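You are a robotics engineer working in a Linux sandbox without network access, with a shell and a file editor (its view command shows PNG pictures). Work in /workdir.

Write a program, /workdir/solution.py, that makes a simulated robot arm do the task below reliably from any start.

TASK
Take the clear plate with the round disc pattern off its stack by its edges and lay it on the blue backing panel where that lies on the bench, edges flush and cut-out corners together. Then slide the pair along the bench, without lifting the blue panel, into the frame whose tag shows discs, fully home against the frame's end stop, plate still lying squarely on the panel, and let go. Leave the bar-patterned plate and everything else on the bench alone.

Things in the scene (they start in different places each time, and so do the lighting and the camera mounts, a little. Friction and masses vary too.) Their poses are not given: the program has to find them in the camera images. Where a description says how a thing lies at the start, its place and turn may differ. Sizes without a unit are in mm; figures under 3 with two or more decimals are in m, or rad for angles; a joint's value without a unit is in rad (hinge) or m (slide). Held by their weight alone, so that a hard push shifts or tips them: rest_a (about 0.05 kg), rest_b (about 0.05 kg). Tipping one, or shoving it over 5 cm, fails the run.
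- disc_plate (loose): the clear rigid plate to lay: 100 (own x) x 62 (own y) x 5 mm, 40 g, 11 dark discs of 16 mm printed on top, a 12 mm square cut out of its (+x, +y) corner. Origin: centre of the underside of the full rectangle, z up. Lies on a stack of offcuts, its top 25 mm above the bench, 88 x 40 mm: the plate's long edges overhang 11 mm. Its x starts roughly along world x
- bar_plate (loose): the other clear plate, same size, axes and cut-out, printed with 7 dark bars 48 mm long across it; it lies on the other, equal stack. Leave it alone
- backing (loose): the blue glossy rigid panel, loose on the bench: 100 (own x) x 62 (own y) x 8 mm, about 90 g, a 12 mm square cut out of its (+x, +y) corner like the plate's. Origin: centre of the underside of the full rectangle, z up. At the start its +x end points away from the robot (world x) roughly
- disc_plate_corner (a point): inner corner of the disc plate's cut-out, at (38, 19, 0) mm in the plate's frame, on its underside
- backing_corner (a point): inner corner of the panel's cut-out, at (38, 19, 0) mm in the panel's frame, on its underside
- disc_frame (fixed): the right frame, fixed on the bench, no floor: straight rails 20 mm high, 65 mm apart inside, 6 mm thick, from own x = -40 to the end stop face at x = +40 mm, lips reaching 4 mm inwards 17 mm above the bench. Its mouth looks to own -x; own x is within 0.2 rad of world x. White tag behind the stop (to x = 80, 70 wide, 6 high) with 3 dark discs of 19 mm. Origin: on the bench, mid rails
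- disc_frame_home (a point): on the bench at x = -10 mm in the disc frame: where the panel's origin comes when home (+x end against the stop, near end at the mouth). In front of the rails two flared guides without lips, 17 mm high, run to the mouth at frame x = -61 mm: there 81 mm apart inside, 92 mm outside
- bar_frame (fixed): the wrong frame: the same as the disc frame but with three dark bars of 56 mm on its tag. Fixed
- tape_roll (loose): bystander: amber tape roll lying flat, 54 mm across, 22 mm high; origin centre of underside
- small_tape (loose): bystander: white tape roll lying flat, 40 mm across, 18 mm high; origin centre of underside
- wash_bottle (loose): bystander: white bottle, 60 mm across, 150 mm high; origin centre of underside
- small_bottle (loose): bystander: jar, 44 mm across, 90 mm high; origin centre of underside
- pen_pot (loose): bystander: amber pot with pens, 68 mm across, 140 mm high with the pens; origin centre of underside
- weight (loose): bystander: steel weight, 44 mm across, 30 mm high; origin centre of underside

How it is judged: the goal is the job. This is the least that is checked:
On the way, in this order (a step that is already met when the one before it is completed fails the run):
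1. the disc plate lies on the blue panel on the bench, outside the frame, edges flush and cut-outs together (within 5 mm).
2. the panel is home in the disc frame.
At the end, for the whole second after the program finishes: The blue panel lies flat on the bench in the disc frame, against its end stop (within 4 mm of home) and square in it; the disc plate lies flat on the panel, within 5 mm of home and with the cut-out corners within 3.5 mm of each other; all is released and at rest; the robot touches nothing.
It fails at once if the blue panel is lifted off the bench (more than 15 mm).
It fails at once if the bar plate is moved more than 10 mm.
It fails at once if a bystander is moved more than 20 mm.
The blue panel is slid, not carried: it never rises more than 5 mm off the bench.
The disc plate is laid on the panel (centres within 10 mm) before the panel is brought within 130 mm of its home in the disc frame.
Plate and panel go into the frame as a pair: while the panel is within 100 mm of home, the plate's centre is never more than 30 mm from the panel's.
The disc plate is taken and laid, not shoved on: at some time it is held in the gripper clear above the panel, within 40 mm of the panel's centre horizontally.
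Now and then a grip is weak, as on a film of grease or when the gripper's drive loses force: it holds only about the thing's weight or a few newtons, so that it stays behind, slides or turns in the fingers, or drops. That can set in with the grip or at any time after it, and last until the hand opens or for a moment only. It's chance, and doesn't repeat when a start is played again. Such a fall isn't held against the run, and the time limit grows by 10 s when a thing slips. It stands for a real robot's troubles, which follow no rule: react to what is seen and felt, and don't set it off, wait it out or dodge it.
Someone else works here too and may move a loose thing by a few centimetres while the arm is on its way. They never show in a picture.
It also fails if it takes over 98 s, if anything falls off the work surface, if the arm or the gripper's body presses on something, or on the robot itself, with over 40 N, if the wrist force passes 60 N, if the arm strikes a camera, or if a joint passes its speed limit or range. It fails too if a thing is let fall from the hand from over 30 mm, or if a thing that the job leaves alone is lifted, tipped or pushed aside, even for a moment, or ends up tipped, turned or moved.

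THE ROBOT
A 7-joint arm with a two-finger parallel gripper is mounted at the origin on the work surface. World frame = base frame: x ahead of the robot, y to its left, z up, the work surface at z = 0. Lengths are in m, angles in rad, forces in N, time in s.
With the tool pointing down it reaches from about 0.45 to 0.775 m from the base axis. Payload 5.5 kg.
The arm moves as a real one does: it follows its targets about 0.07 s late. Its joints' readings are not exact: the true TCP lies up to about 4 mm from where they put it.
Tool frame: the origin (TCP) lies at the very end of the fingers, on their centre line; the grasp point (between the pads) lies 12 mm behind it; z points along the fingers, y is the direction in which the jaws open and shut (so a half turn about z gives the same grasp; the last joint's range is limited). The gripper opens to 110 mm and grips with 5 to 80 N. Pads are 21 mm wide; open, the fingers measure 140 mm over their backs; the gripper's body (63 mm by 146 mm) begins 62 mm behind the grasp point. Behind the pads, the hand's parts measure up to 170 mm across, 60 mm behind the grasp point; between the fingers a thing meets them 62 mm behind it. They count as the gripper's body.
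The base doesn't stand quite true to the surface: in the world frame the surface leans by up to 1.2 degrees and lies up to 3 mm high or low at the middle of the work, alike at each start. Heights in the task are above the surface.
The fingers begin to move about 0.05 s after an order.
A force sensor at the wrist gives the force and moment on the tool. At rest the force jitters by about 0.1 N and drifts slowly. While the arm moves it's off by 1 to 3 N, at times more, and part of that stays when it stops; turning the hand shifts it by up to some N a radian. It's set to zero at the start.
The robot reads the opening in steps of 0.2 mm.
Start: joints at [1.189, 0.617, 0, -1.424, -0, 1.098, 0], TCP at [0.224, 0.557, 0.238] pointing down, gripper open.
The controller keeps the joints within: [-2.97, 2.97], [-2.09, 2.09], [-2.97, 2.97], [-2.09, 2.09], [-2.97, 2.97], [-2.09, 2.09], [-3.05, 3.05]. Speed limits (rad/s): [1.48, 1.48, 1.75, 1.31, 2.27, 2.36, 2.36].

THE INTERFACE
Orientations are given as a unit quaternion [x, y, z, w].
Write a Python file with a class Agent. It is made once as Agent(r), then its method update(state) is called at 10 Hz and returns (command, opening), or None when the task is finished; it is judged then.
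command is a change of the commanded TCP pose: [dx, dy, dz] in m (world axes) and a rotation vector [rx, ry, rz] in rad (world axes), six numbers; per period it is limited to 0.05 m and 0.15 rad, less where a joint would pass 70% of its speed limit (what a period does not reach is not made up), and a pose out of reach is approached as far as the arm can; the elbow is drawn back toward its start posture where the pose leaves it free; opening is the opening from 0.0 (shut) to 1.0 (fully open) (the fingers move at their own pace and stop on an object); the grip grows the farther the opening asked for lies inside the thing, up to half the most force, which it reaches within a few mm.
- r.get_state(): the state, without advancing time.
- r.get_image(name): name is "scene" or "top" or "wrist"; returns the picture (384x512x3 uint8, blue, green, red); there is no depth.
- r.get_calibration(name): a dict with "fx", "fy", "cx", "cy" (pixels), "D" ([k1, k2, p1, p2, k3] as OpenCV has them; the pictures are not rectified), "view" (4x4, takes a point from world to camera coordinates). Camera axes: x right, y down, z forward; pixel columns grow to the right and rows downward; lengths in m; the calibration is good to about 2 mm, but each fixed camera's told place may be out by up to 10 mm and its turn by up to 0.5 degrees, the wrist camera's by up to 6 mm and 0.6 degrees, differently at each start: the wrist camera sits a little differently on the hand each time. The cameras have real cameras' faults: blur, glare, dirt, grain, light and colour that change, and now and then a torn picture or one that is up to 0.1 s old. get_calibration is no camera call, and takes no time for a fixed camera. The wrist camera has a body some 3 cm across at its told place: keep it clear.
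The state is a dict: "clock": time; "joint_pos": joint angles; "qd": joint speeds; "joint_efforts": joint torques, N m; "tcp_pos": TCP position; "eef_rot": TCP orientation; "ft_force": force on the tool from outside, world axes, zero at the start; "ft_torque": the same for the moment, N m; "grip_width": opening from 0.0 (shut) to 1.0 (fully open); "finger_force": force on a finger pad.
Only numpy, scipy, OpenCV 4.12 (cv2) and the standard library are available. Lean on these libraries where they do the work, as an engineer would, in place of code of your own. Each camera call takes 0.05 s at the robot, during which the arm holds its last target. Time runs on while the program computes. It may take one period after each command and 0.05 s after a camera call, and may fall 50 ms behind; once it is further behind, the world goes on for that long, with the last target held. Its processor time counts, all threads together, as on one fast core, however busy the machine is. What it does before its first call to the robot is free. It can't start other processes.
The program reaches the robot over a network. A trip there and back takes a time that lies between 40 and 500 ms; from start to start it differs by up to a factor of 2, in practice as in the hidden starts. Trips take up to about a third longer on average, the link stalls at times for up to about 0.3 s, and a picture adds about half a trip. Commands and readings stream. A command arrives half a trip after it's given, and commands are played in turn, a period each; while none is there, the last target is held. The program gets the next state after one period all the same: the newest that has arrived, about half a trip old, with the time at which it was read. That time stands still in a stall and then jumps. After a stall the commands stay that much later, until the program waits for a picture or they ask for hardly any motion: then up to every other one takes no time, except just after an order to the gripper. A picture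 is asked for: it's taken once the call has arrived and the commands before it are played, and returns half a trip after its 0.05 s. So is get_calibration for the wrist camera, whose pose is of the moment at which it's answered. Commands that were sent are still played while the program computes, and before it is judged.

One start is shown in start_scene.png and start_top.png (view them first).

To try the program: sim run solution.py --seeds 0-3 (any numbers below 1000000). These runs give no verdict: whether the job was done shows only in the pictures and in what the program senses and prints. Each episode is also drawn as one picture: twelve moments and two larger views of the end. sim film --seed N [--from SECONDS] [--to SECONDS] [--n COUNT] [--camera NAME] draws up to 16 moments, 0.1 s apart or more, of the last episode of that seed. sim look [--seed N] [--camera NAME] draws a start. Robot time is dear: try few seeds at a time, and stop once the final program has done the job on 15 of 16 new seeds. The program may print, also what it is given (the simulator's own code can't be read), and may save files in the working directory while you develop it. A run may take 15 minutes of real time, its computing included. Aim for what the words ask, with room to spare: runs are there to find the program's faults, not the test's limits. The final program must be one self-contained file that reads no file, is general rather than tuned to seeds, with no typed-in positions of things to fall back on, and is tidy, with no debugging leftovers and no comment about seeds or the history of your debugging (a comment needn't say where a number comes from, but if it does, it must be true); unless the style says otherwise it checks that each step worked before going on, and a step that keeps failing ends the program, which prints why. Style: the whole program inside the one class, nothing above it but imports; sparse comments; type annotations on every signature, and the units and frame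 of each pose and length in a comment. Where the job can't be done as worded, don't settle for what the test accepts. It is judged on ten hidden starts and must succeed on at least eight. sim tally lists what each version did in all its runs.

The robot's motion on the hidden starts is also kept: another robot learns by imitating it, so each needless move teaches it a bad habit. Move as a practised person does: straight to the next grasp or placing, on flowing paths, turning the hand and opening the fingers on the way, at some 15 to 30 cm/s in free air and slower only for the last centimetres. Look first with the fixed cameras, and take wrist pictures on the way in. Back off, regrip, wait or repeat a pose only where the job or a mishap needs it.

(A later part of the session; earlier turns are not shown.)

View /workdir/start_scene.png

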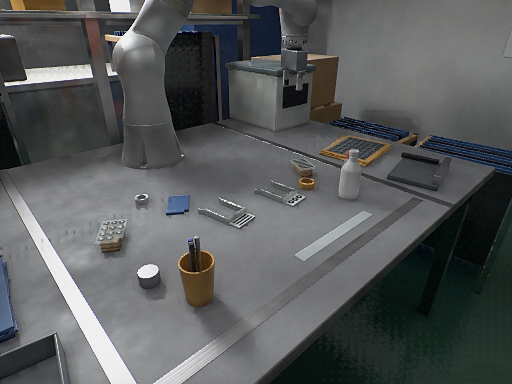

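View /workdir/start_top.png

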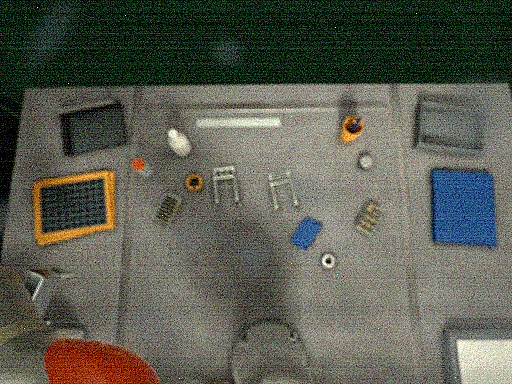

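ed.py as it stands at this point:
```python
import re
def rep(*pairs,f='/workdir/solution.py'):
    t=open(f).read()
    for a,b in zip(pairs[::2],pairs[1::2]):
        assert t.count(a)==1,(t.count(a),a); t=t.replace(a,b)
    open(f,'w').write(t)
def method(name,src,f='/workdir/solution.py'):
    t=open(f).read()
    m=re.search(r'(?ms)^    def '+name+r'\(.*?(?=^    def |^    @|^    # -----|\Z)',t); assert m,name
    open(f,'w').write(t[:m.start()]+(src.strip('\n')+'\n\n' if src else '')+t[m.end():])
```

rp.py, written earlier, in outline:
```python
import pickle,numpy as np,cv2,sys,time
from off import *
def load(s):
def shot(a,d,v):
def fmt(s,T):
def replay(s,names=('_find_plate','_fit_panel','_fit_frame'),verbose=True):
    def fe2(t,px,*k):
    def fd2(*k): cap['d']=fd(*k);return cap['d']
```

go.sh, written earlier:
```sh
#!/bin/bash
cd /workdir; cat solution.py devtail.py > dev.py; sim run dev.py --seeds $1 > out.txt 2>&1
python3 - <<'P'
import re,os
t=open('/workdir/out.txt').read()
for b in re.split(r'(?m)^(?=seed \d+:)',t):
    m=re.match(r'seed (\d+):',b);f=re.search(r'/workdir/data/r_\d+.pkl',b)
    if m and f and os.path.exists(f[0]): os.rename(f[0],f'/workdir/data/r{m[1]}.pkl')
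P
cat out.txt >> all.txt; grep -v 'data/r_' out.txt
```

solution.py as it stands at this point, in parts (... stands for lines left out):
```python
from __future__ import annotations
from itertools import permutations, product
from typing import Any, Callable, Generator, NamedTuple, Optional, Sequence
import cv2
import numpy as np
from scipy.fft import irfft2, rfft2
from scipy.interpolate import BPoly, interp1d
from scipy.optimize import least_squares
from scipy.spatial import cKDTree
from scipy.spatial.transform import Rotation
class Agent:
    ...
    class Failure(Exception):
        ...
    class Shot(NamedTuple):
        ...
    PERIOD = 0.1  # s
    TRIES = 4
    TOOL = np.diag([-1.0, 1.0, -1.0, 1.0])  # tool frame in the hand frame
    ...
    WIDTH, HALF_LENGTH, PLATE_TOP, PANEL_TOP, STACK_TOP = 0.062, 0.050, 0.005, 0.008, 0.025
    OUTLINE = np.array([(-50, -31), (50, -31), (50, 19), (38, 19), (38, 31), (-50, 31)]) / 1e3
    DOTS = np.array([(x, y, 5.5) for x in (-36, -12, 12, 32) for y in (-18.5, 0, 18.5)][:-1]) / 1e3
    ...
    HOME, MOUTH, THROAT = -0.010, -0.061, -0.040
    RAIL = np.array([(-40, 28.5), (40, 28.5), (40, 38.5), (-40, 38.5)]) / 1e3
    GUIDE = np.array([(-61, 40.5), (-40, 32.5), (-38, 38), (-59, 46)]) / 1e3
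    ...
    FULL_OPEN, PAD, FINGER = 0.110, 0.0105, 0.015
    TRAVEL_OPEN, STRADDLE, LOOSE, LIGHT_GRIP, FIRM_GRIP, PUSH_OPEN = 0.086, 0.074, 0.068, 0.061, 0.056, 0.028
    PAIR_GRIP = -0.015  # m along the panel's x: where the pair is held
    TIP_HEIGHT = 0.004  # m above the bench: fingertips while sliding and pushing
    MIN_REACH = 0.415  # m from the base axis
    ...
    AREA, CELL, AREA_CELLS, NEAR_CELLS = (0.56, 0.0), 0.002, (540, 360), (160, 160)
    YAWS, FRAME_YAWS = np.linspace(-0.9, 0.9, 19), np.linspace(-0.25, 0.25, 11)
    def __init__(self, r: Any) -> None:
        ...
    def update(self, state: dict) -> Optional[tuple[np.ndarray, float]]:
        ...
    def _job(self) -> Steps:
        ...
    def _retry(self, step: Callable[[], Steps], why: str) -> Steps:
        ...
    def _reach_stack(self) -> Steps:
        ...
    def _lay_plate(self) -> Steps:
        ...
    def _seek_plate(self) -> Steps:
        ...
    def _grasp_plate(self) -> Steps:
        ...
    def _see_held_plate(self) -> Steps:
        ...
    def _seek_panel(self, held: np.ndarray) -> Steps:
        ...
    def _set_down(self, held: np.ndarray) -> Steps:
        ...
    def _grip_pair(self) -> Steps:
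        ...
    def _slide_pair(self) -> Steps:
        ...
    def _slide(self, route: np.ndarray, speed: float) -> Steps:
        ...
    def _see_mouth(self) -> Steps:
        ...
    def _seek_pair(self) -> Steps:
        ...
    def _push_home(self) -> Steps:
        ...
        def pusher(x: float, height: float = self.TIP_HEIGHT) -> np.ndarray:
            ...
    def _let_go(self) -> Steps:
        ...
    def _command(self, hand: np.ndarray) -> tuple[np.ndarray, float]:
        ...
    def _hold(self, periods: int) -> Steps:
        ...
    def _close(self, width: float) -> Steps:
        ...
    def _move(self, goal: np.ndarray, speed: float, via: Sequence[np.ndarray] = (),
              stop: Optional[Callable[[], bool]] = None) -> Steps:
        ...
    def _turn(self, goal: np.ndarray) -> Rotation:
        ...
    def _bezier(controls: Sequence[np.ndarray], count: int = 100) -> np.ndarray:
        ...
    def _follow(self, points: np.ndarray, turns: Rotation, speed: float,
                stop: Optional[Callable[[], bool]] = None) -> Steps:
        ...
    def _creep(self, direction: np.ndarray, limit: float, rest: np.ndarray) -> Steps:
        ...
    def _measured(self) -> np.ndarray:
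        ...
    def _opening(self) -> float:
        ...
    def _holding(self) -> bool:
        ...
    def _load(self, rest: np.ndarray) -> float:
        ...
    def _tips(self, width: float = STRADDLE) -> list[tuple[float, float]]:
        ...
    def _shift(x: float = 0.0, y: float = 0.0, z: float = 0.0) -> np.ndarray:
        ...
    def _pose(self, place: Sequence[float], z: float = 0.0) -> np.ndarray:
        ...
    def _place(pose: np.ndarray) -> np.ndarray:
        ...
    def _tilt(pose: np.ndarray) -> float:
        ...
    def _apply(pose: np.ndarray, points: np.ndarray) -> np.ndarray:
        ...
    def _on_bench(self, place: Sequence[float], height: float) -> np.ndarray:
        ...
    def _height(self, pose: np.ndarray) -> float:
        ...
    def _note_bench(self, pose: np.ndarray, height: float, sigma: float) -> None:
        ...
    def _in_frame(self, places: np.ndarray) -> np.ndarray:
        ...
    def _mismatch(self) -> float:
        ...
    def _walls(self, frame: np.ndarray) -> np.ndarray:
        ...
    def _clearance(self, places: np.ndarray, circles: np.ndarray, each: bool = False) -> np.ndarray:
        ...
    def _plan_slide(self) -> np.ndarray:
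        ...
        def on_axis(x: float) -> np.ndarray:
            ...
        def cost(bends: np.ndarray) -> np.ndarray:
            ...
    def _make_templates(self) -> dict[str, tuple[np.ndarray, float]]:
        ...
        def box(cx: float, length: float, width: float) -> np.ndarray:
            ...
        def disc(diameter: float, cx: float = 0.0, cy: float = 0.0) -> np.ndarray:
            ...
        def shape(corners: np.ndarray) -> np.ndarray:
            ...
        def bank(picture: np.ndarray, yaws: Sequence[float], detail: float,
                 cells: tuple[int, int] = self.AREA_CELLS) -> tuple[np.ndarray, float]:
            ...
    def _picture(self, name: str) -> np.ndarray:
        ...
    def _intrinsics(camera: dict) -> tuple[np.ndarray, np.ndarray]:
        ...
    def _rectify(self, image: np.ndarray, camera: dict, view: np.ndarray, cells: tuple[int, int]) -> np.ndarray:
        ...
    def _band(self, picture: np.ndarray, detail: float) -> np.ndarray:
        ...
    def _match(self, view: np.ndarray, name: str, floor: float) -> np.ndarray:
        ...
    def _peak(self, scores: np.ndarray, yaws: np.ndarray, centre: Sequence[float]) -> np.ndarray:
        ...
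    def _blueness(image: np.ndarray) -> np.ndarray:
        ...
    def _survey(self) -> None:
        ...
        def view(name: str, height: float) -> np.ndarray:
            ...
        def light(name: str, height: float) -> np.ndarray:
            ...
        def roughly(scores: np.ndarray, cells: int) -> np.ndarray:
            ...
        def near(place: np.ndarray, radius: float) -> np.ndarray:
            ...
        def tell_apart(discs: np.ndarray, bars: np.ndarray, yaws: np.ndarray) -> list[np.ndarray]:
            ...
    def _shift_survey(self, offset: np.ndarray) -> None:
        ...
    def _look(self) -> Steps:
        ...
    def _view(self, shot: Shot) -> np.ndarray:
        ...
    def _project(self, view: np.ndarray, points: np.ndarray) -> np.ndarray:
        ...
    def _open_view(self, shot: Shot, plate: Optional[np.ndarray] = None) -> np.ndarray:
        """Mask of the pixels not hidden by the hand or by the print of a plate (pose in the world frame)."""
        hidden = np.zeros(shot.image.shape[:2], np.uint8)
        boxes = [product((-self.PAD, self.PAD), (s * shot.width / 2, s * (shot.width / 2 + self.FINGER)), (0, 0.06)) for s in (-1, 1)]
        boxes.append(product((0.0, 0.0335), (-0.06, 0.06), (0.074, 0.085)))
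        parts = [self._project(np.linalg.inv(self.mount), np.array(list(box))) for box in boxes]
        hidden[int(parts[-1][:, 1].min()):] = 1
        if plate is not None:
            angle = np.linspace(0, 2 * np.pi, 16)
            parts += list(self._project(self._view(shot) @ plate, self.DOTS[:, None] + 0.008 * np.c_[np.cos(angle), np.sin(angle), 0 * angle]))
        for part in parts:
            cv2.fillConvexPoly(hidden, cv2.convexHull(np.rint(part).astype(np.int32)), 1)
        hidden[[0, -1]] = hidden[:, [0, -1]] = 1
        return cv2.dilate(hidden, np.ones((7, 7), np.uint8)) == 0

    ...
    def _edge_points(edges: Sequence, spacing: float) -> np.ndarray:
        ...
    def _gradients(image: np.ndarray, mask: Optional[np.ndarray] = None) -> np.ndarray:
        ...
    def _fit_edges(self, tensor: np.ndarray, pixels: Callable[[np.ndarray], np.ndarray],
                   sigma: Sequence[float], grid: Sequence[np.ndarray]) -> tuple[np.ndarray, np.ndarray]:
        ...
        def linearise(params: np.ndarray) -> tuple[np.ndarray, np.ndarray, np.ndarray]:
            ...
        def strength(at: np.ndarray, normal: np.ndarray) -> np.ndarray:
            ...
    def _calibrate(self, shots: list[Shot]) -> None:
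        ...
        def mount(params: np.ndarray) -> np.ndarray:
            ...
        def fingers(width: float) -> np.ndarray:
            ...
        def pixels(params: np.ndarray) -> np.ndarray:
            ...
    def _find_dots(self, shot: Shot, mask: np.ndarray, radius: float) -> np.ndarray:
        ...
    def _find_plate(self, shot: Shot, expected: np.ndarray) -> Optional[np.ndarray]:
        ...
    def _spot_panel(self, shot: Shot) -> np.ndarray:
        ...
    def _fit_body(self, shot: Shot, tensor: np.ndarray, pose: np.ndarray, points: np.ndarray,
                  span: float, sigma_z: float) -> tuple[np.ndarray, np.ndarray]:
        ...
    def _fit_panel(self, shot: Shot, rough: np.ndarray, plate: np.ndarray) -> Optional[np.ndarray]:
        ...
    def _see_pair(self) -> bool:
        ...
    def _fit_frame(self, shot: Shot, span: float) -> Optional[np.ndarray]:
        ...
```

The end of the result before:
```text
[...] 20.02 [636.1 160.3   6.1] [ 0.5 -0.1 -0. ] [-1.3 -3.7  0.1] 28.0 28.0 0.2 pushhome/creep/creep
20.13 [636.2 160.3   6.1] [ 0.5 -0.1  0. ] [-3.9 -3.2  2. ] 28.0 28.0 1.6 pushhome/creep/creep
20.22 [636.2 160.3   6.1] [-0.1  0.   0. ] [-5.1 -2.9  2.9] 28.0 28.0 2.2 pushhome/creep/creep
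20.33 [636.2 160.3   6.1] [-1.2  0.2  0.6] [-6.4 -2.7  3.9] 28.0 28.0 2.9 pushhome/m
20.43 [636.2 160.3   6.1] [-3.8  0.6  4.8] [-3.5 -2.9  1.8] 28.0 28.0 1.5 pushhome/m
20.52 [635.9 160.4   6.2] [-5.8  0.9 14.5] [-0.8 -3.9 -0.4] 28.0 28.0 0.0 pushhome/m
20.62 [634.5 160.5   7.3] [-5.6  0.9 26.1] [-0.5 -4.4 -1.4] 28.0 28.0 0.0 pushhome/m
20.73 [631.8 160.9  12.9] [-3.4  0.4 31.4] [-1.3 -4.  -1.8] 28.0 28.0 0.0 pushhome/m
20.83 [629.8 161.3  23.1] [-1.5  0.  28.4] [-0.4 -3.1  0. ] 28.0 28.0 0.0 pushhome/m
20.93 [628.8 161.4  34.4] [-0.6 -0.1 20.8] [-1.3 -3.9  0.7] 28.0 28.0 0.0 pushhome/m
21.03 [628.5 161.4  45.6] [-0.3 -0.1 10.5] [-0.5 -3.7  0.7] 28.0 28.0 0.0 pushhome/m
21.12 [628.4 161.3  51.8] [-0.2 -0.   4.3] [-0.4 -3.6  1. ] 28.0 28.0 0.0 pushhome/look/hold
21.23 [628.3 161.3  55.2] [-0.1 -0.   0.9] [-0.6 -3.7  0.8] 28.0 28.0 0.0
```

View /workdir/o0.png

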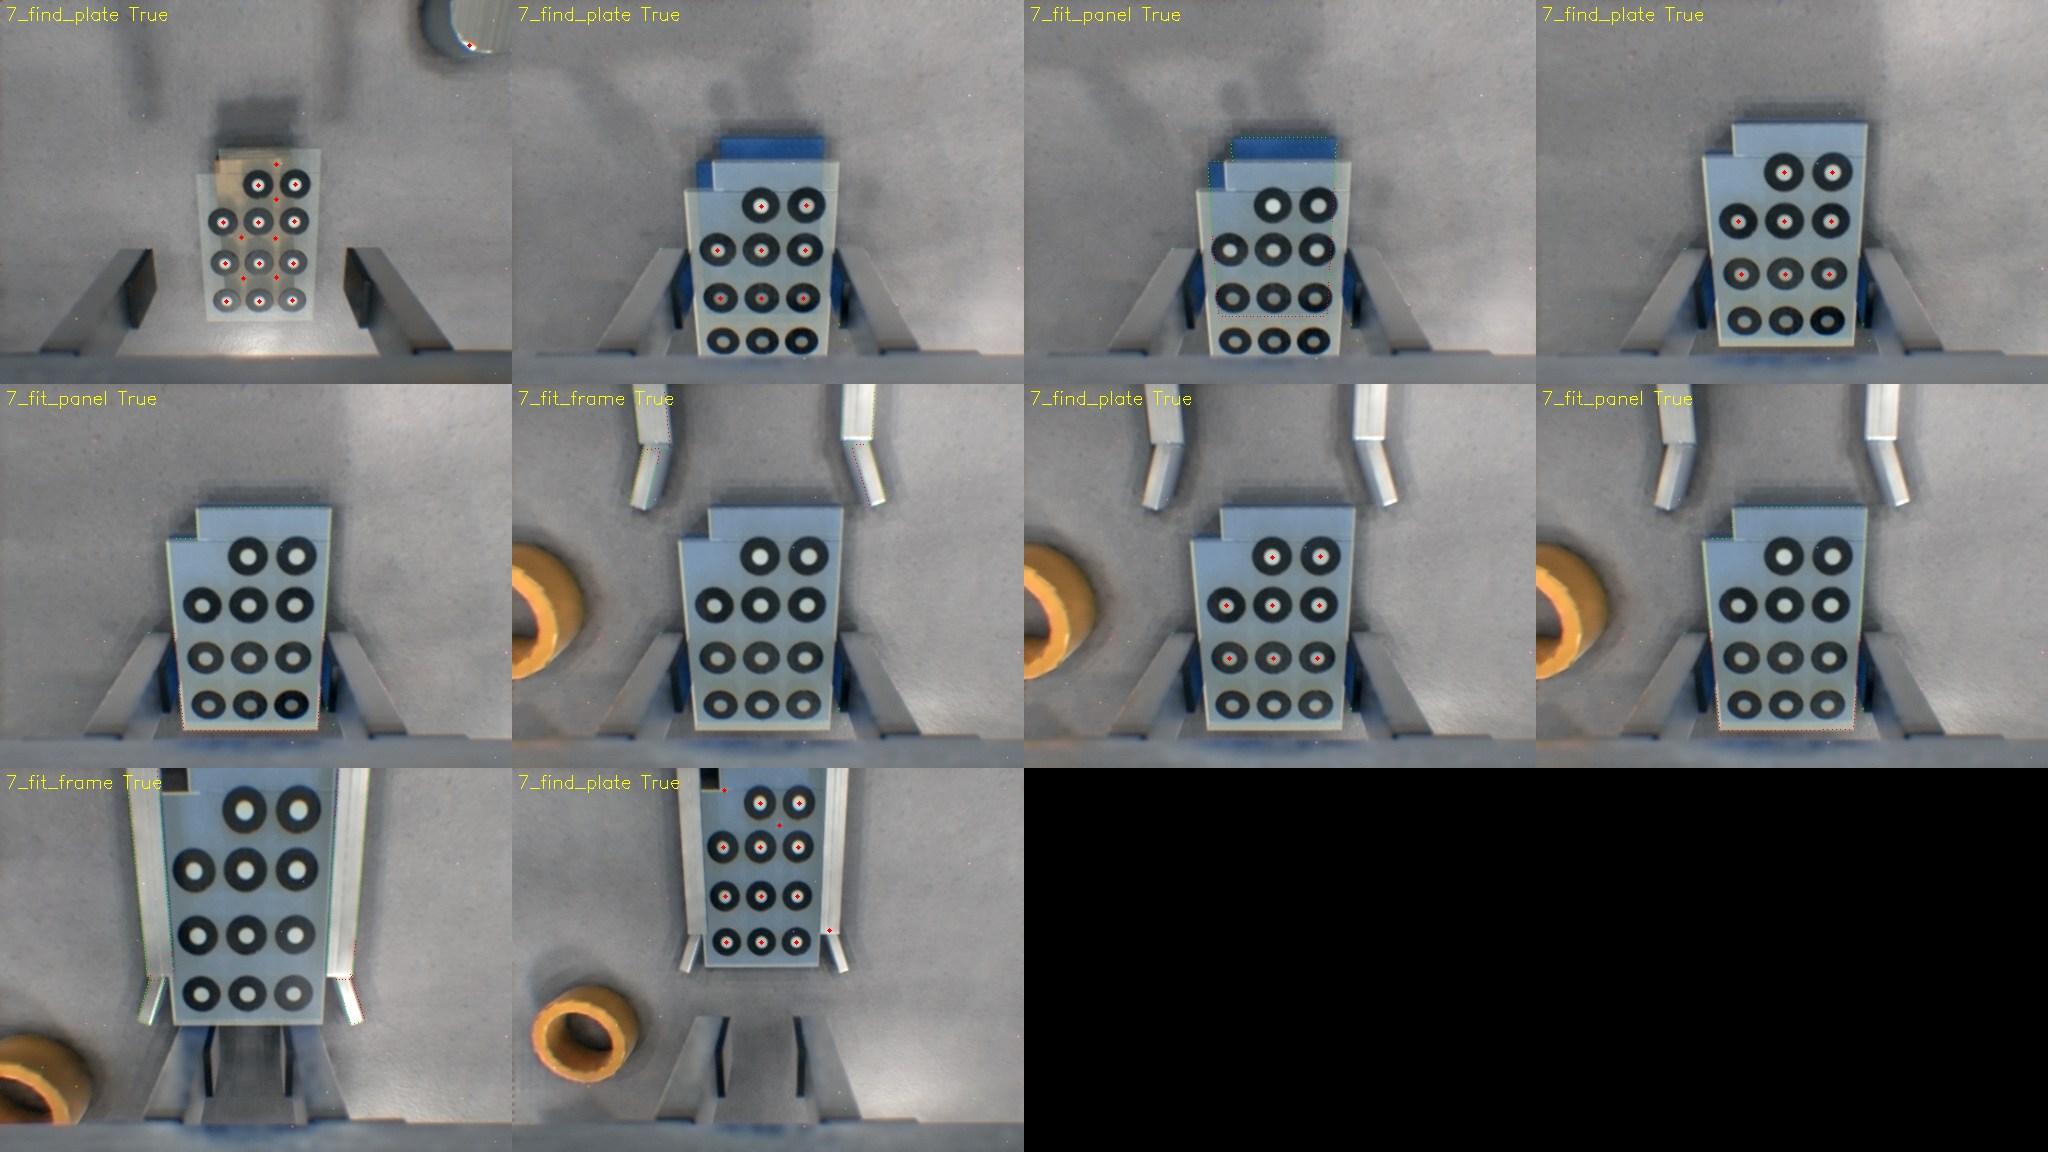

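```bash
cd /workdir; python3 - <<'E'
from ed import *
rep("product((0.0, 0.0335), (-0.06, 0.06), (0.074, 0.085))","product((0.023,), (-0.03, 0.03), (0.074,))")
E
./go.sh 0-5
```

```text
seed 0: ran (21.98 s, 0.98 s of it while the program computed)
  peaks (forces smoothed over 0.04 s; joint_speed as a share of its limit): {'wrist_N': 16.0, 'joint_speed': 0.39}
  printed:
      0.0 _survey ['x560.3 y199.4 yaw-46.2 h25.0 tilt0.6', 'x472.7 y-70.8 yaw-16.5 h0.0 tilt0.6', 'x606.5 y34.8 yaw2.2 h0.0 tilt0.6'] [1689ms]
      5.5 _calibrate [ 3.7  2.4 -1.1] [158ms]
      5.5 _find_plate x556.0 y200.3 yaw-46.5 h25.3 tilt0.9 [24ms]
      5.5 _note_bench (0.025, np.float64(2.3), array([ 0.3, -0. , 10. ])) [0ms]
      8.8 _find_plate x472.2 y-70.9 yaw-16.5 h35.1 tilt0.8 [29ms]
      8.8 _spot_panel x470.6 y-74.7 yaw-15.9 h0.0 tilt0.6 [12ms]
      8.8 _fit_panel x467.0 y-73.4 yaw-16.6 h-0.5 tilt0.6 [72ms]
      8.8 _note_bench (0.0, np.float64(-0.9), array([ 0.1,  0.2, 10.7])) [0ms]
      8.8 _shift_survey [-4.3  0.9 -5.7 -2.6] [0ms]
      9.4-10.5 creep True went 1.11
      10.5 _note_bench (0.008, np.float64(-0.6), array([ 0.1,  0.2, 10.5])) [0ms]
      11.6 _find_plate x467.4 y-73.7 yaw-16.5 h8.1 tilt0.6 [33ms]
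      11.6 _fit_panel x466.6 y-72.6 yaw-16.7 h2.3 tilt0.6 [76ms]
      13.0 _fit_frame x603.3 y33.4 yaw2.5 h-0.1 tilt0.6 [137ms]
      13.0 _find_plate x490.1 y26.2 yaw2.2 h8.0 tilt0.5 [32ms]
      13.0 _fit_panel x489.6 y26.3 yaw2.2 h4.9 tilt0.6 [44ms]
      16.9 _fit_frame x602.5 y33.3 yaw2.5 h0.1 tilt0.6 [35ms]
      17.1-19.5 creep True went 2.84
      20.6 _find_plate x594.9 y33.1 yaw2.5 h8.0 tilt0.4 [17ms]
    Done: the pair is home.
seed 1: ran (21.64 s, 0.76 s of it while the program computed)
  peaks (forces smoothed over 0.04 s; joint_speed as a share of its limit): {'wrist_N': 9.61, 'joint_speed': 0.34}
  printed:
      0.0 _survey ['x537.9 y-177.0 yaw28.2 h25.0 tilt0.6', 'x526.8 y-40.7 yaw12.8 h0.0 tilt0.6', 'x690.9 y-4.2 yaw10.7 h0.0 tilt0.6'] [1212ms]
      5.4 _calibrate [ 2.6 -3.7  0.1] [201ms]
      5.4 _find_plate x543.6 y-196.6 yaw28.0 h25.5 tilt0.5 [32ms]
      5.4 _note_bench (0.025, np.float64(-1.5), array([ 0.5, -0. ,  9.9])) [0ms]
      8.3 _find_plate x526.4 y-40.6 yaw12.8 h35.4 tilt0.6 [29ms]
      8.3 _spot_panel x539.4 y-55.2 yaw10.7 h0.0 tilt0.6 [16ms]
      8.3 _fit_panel x536.0 y-55.7 yaw13.4 h-0.4 tilt0.6 [72ms]
      8.3 _note_bench (0.0, np.float64(-0.5), array([0.2, 0. , 9.5])) [0ms]
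      8.3 _shift_survey [  5.7 -19.6   9.2 -15. ] [0ms]
      9.0-10.2 creep True went 1.24
      10.2 _note_bench (0.008, np.float64(-0.3), array([0.2, 0. , 9.4])) [0ms]
      11.3 _find_plate x536.1 y-55.5 yaw13.5 h8.0 tilt0.5 [34ms]
      11.3 _fit_panel x536.6 y-56.2 yaw13.5 h2.4 tilt0.5 [72ms]
      12.4 _fit_frame x703.5 y-18.7 yaw10.9 h0.0 tilt0.5 [471ms]
      12.4 _find_plate x592.7 y-38.9 yaw10.8 h8.0 tilt0.5 [27ms]
      12.4 _fit_panel x593.2 y-39.6 yaw10.8 h2.1 tilt0.5 [52ms]
      16.6 _fit_frame x702.2 y-19.1 yaw10.6 h0.1 tilt0.5 [33ms]
      16.8-18.9 creep True went 2.42
      20.0 _find_plate None [69ms]
      20.3 _find_plate x694.2 y-19.9 yaw11.0 h7.2 tilt2.5 [18ms]
    Done: the pair is home.
seed 2: ran (24.26 s, 0.84 s of it while the program computed)
  peaks (forces smoothed over 0.04 s; joint_speed as a share of its limit): {'wrist_N': 3.14, 'joint_speed': 0.4}; upsets: ['backing was moved 19 mm at 3.9 s']
  printed:
      0.0 _survey ['x363.9 y267.9 yaw5.1 h25.0 tilt0.6', 'x433.3 y82.0 yaw-1.9 h0.0 tilt0.6', 'x703.2 y-166.4 yaw-3.7 h0.0 tilt0.6'] [1744ms]
      4.2 _calibrate [5.2 0.8 1.8] [207ms]
      4.2 _find_plate x353.0 y262.3 yaw5.5 h25.5 tilt0.8 [32ms]
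      4.2 _note_bench (0.025, np.float64(3.1), array([ 0.4, -0.1, 10.1])) [0ms]
      7.2 _find_plate None [44ms]
      7.5 _find_plate None [40ms]
      7.7 _find_plate None [41ms]
    9.0 s: the plate slipped from the fingers
      9.0 _find_plate x433.6 y84.8 yaw-2.2 h8.2 tilt0.8 [29ms]
      11.8 _find_plate None [31ms]
      12.0 _find_plate None [34ms]
      12.3 _find_plate None [31ms]
    13.6 s: the plate slipped from the fingers
      13.6 _find_plate x432.8 y84.8 yaw-1.4 h8.3 tilt0.8 [27ms]
      16.2 _find_plate None [28ms]
      16.5 _find_plate None [40ms]
      16.8 _find_plate None [31ms]
    18.2 s: the plate slipped from the fingers
      18.2 _find_plate x433.0 y81.3 yaw-1.5 h8.2 tilt0.8 [20ms]
      21.1 _find_plate None [41ms]
      21.4 _find_plate None [30ms]
      21.7 _find_plate None [51ms]
    22.9 s: the plate slipped from the fingers
    Stopped: the plate could not be laid flush on the panel
seed 3: ran (24.02 s, 0.53 s of it while the program computed)
  peaks (forces smoothed over 0.04 s; joint_speed as a share of its limit): {'wrist_N': 4.3, 'joint_speed': 0.64}; upsets: ['backing was moved 25 mm at 3.3 s']
  printed:
      0.0 _survey ['x375.2 y-366.5 yaw1.6 h25.0 tilt0.6', 'x514.1 y34.0 yaw0.9 h0.0 tilt0.6', 'x680.8 y126.6 yaw9.0 h0.0 tilt0.6'] [1619ms]
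      6.3 _calibrate [ 0.3  0.6 -1.5] [88ms]
      6.3 _find_plate x371.1 y-364.3 yaw2.5 h26.2 tilt0.5 [24ms]
      6.3 _note_bench (0.025, np.float64(-2.5), array([ 1. , -0.1,  9.8])) [0ms]
      10.2 _find_plate None [29ms]
      10.5 _find_plate None [29ms]
      10.8 _find_plate None [74ms]
    12.1 s: the plate slipped from the fingers
      12.1 _find_plate x514.7 y24.9 yaw-0.2 h6.2 tilt13.0 [29ms]
    15.8 s: the fingers missed the plate
      15.8 _find_plate x514.7 y24.8 yaw-0.2 h6.1 tilt13.0 [16ms]
    19.3 s: the fingers missed the plate
      19.3 _find_plate x514.7 y24.8 yaw-0.2 h6.3 tilt13.0 [17ms]
    22.7 s: the fingers missed the plate
    Stopped: the plate could not be laid flush on the panel
seed 4: ran (24.3 s, 1.19 s of it while the program computed)
  peaks (forces smoothed over 0.04 s; joint_speed as a share of its limit): {'wrist_N': 11.91, 'joint_speed': 0.44}
  printed:
      0.0 _survey ['x568.2 y234.0 yaw-27.3 h25.0 tilt0.6', 'x528.1 y-68.0 yaw22.4 h0.0 tilt0.6', 'x656.5 y-171.7 yaw-0.2 h0.0 tilt0.6'] [911ms]
      4.7 _calibrate [-0.1  0.3  5.6] [232ms]
      4.7 _find_plate x573.7 y231.8 yaw-25.8 h25.1 tilt0.8 [36ms]
      4.7 _note_bench (0.025, np.float64(2.5), array([ 0.1,  0. , 10. ])) [0ms]
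      8.1 _find_plate x528.1 y-67.9 yaw22.4 h35.5 tilt0.5 [14ms]
      8.1 _spot_panel x540.3 y-69.6 yaw22.3 h0.0 tilt0.6 [8ms]
      8.1 _fit_panel x539.2 y-71.1 yaw23.0 h-0.3 tilt0.6 [48ms]
      8.1 _note_bench (0.0, np.float64(-0.8), array([-0. ,  0. , 10.4])) [0ms]
      8.1 _shift_survey [ 5.4 -2.2 11.1 -3.1] [0ms]
      8.7-9.5 creep True went 0.82
      9.5 _note_bench (0.008, np.float64(-0.4), array([ 0.2, -0. ,  9.7])) [0ms]
      10.5 _find_plate x539.4 y-70.9 yaw23.1 h7.9 tilt0.3 [25ms]
      10.5 _fit_panel x538.1 y-70.5 yaw23.0 h1.7 tilt0.6 [68ms]
      12.0 _fit_frame x671.5 y-175.5 yaw-0.8 h-0.8 tilt0.6 [468ms]
      12.0 _find_plate x556.6 y-174.3 yaw0.1 h8.0 tilt0.4 [36ms]
      12.0 _fit_panel None [76ms]
      12.5 _fit_frame x670.7 y-175.1 yaw-0.1 h-1.2 tilt0.6 [209ms]
      12.5 _find_plate x556.6 y-174.3 yaw0.1 h7.9 tilt0.4 [32ms]
      12.5 _fit_panel None [72ms]
      12.9 _fit_frame x670.7 y-175.1 yaw-0.0 h-1.2 tilt0.6 [419ms]
      12.9 _find_plate x556.6 y-174.3 yaw0.1 h7.9 tilt0.4 [20ms]
      12.9 _fit_panel None [48ms]
    14.4 s: frame and pair are not seen at the mouth
      14.4 _spot_panel x557.2 y-174.7 yaw0.2 h0.0 tilt0.6 [8ms]
      14.4 _find_plate x556.7 y-174.4 yaw0.1 h8.2 tilt0.4 [36ms]
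      14.4 _fit_panel x556.0 y-174.3 yaw0.0 h4.3 tilt0.6 [68ms]
      16.3 _fit_frame x670.7 y-175.1 yaw-0.1 h-1.0 tilt0.6 [381ms]
      16.3 _find_plate x559.5 y-174.4 yaw-0.0 h8.0 tilt0.5 [20ms]
      16.3 _fit_panel x558.6 y-173.5 yaw-0.0 h1.8 tilt0.6 [44ms]
      20.2 _fit_frame x670.8 y-175.2 yaw-0.1 h-0.2 tilt0.6 [50ms]
      20.5-21.9 creep True went 1.77
      23.0 _find_plate x662.0 y-175.7 yaw0.0 h7.8 tilt0.7 [31ms]
    Done: the pair is home.
seed 5: ran (21.57 s, 0.82 s of it while the program computed)
  peaks (forces smoothed over 0.04 s; joint_speed as a share of its limit): {'wrist_N': 13.43, 'joint_speed': 0.38}
  printed:
      0.0 _survey ['x404.6 y-190.4 yaw-1.5 h25.0 tilt0.6', 'x552.3 y-65.5 yaw5.6 h0.0 tilt0.6', 'x665.2 y39.5 yaw3.6 h0.0 tilt0.6'] [688ms]
      5.4 _calibrate [-3.1  1.7  3.8] [204ms]
      5.4 _find_plate x405.6 y-196.4 yaw-2.2 h25.8 tilt0.5 [20ms]
      5.4 _note_bench (0.025, np.float64(-1.1), array([ 0.8, -0.1,  9.9])) [0ms]
      8.5 _find_plate x552.1 y-65.5 yaw5.5 h35.2 tilt0.5 [24ms]
      8.5 _spot_panel x558.6 y-67.2 yaw6.9 h0.0 tilt0.6 [12ms]
      8.5 _fit_panel x556.4 y-67.0 yaw5.7 h-0.6 tilt0.6 [136ms]
      8.5 _note_bench (0.0, np.float64(-0.5), array([ 0.4, -0.7,  9.3])) [0ms]
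      8.5 _shift_survey [ 1.  -6.   4.1 -1.5] [0ms]
      9.2-10.8 creep True went 1.30
      10.8 _note_bench (0.008, np.float64(-0.3), array([ 0.3, -0.9,  9.2])) [0ms]
      12.0 _find_plate x556.6 y-66.9 yaw5.8 h8.0 tilt0.6 [23ms]
      12.0 _fit_panel x556.1 y-67.7 yaw5.9 h2.2 tilt0.5 [52ms]
      13.4 _fit_frame x670.9 y39.1 yaw3.3 h-0.5 tilt0.5 [304ms]
      13.4 _find_plate x533.1 y28.7 yaw-176.4 h7.8 tilt0.9 [60ms]
      13.4 _fit_panel None [68ms]
      13.8 _fit_frame x670.9 y39.1 yaw3.3 h-0.5 tilt0.5 [171ms]
      13.8 _find_plate x557.2 y30.3 yaw3.7 h8.0 tilt0.8 [40ms]
      13.8 _fit_panel x556.7 y29.5 yaw3.6 h2.2 tilt0.5 [76ms]
      17.7 _fit_frame x670.6 y39.5 yaw3.6 h0.2 tilt0.5 [51ms]
      18.0-19.1 creep True went 0.99
      20.2 _find_plate x661.2 y38.9 yaw3.3 h8.1 tilt0.6 [31ms]
    Done: the pair is home.
seed 0 drawn, picture: /workdir/pics/film_23_0.png
seed 1 drawn, picture: /workdir/pics/film_23_1.png
seed 2 drawn, picture: /workdir/pics/film_23_2.png
seed 3 drawn, picture: /workdir/pics/film_23_3.png
seed 4 drawn, picture: /workdir/pics/film_23_4.png
seed 5 drawn, picture: /workdir/pics/film_23_5.png
6 run
```

```bash
cd /workdir; python3 - <<'E'
from rp import *
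R={s:replay(s,verbose=False) for s in range(6)}
sheet([R[1][-2][0],R[1][-1][0],R[1][2][0],R[1][4][0],R[2][1][0],R[2][4][0],R[3][1][0],R[3][4][0],R[4][2][0],R[4][4][0],R[4][5][0],R[4][7][0],R[5][2][0],R[5][5][0],R[5][6][0],R[5][-2][0],R[0][2][0],R[0][4][0],R[0][5][0],R[0][-2][0]])
E
```

View /workdir/o0.png

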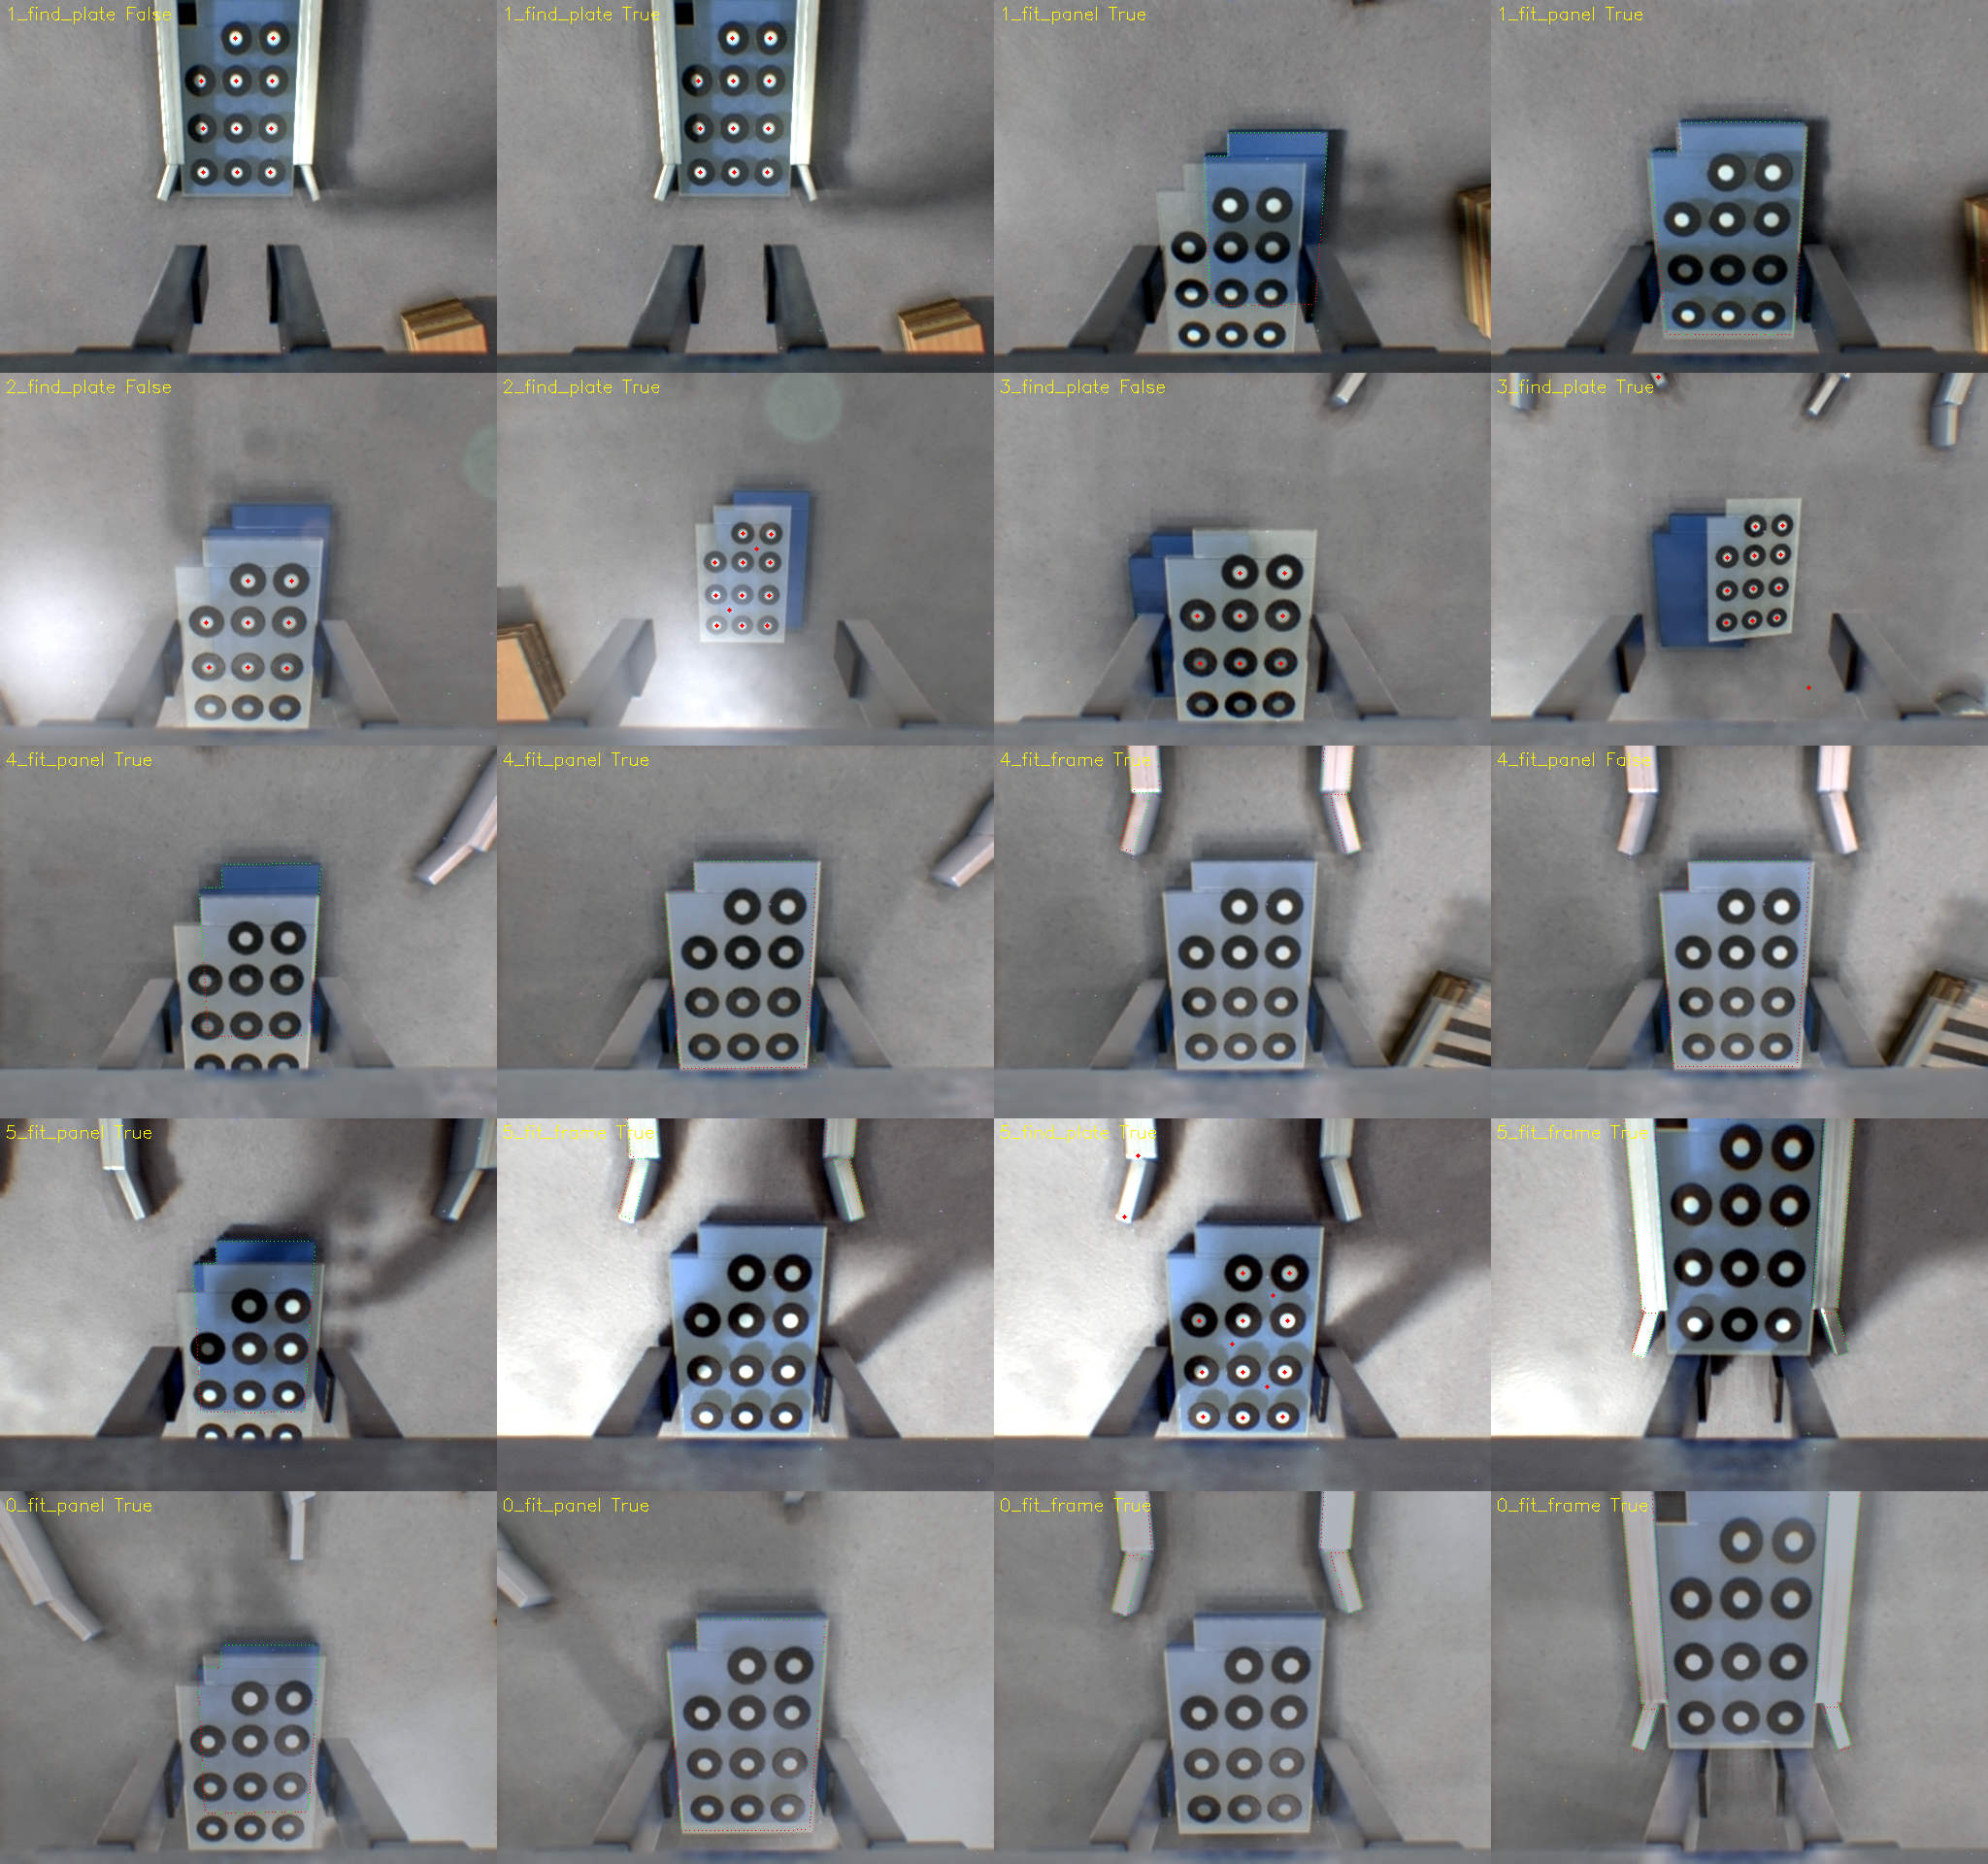

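```bash
cd /workdir; python3 - <<'E'
from rp import *
o=[]
for s in (0,4,5,7):
    d,a=load(s);C=d['calls'];fin=[c for c in C if c[0]=='_find_plate'][-1];ff=[c for c in C if c[0]=='_fit_frame']
    for k,v in fin[2].items(): setattr(a,k,v)
    F=a._on_bench(a._place(fin[3]@a._shift(.010)),0);F2=ff[-1][3]
    pl=a._place(F2@a._shift((np.linalg.inv(F2)@F)[0,3]));F=a._on_bench(pl,0)
    a.CELL=.0001
    for c,z in ((ff[-2],.017),(ff[-1],.017)):
        sh=shot(a,d,c[1][0]);I=a._rectify(sh.image,a.wrist,a._view(sh)@F@a._shift(-.045,0,z),(1040,460));I=np.clip(I*110/np.median(I),0,255).astype(np.uint8)
        for P in(a.GUIDE,):
            for sg in(1,-1): cv2.polylines(I,[np.rint((P*(1,sg)+(.045,0))/1e-4+(230,520)).astype(np.int32)],True,(0,0,255),1)
        o.append(I)
sheet(o,4)
E
```

View /workdir/o0.png

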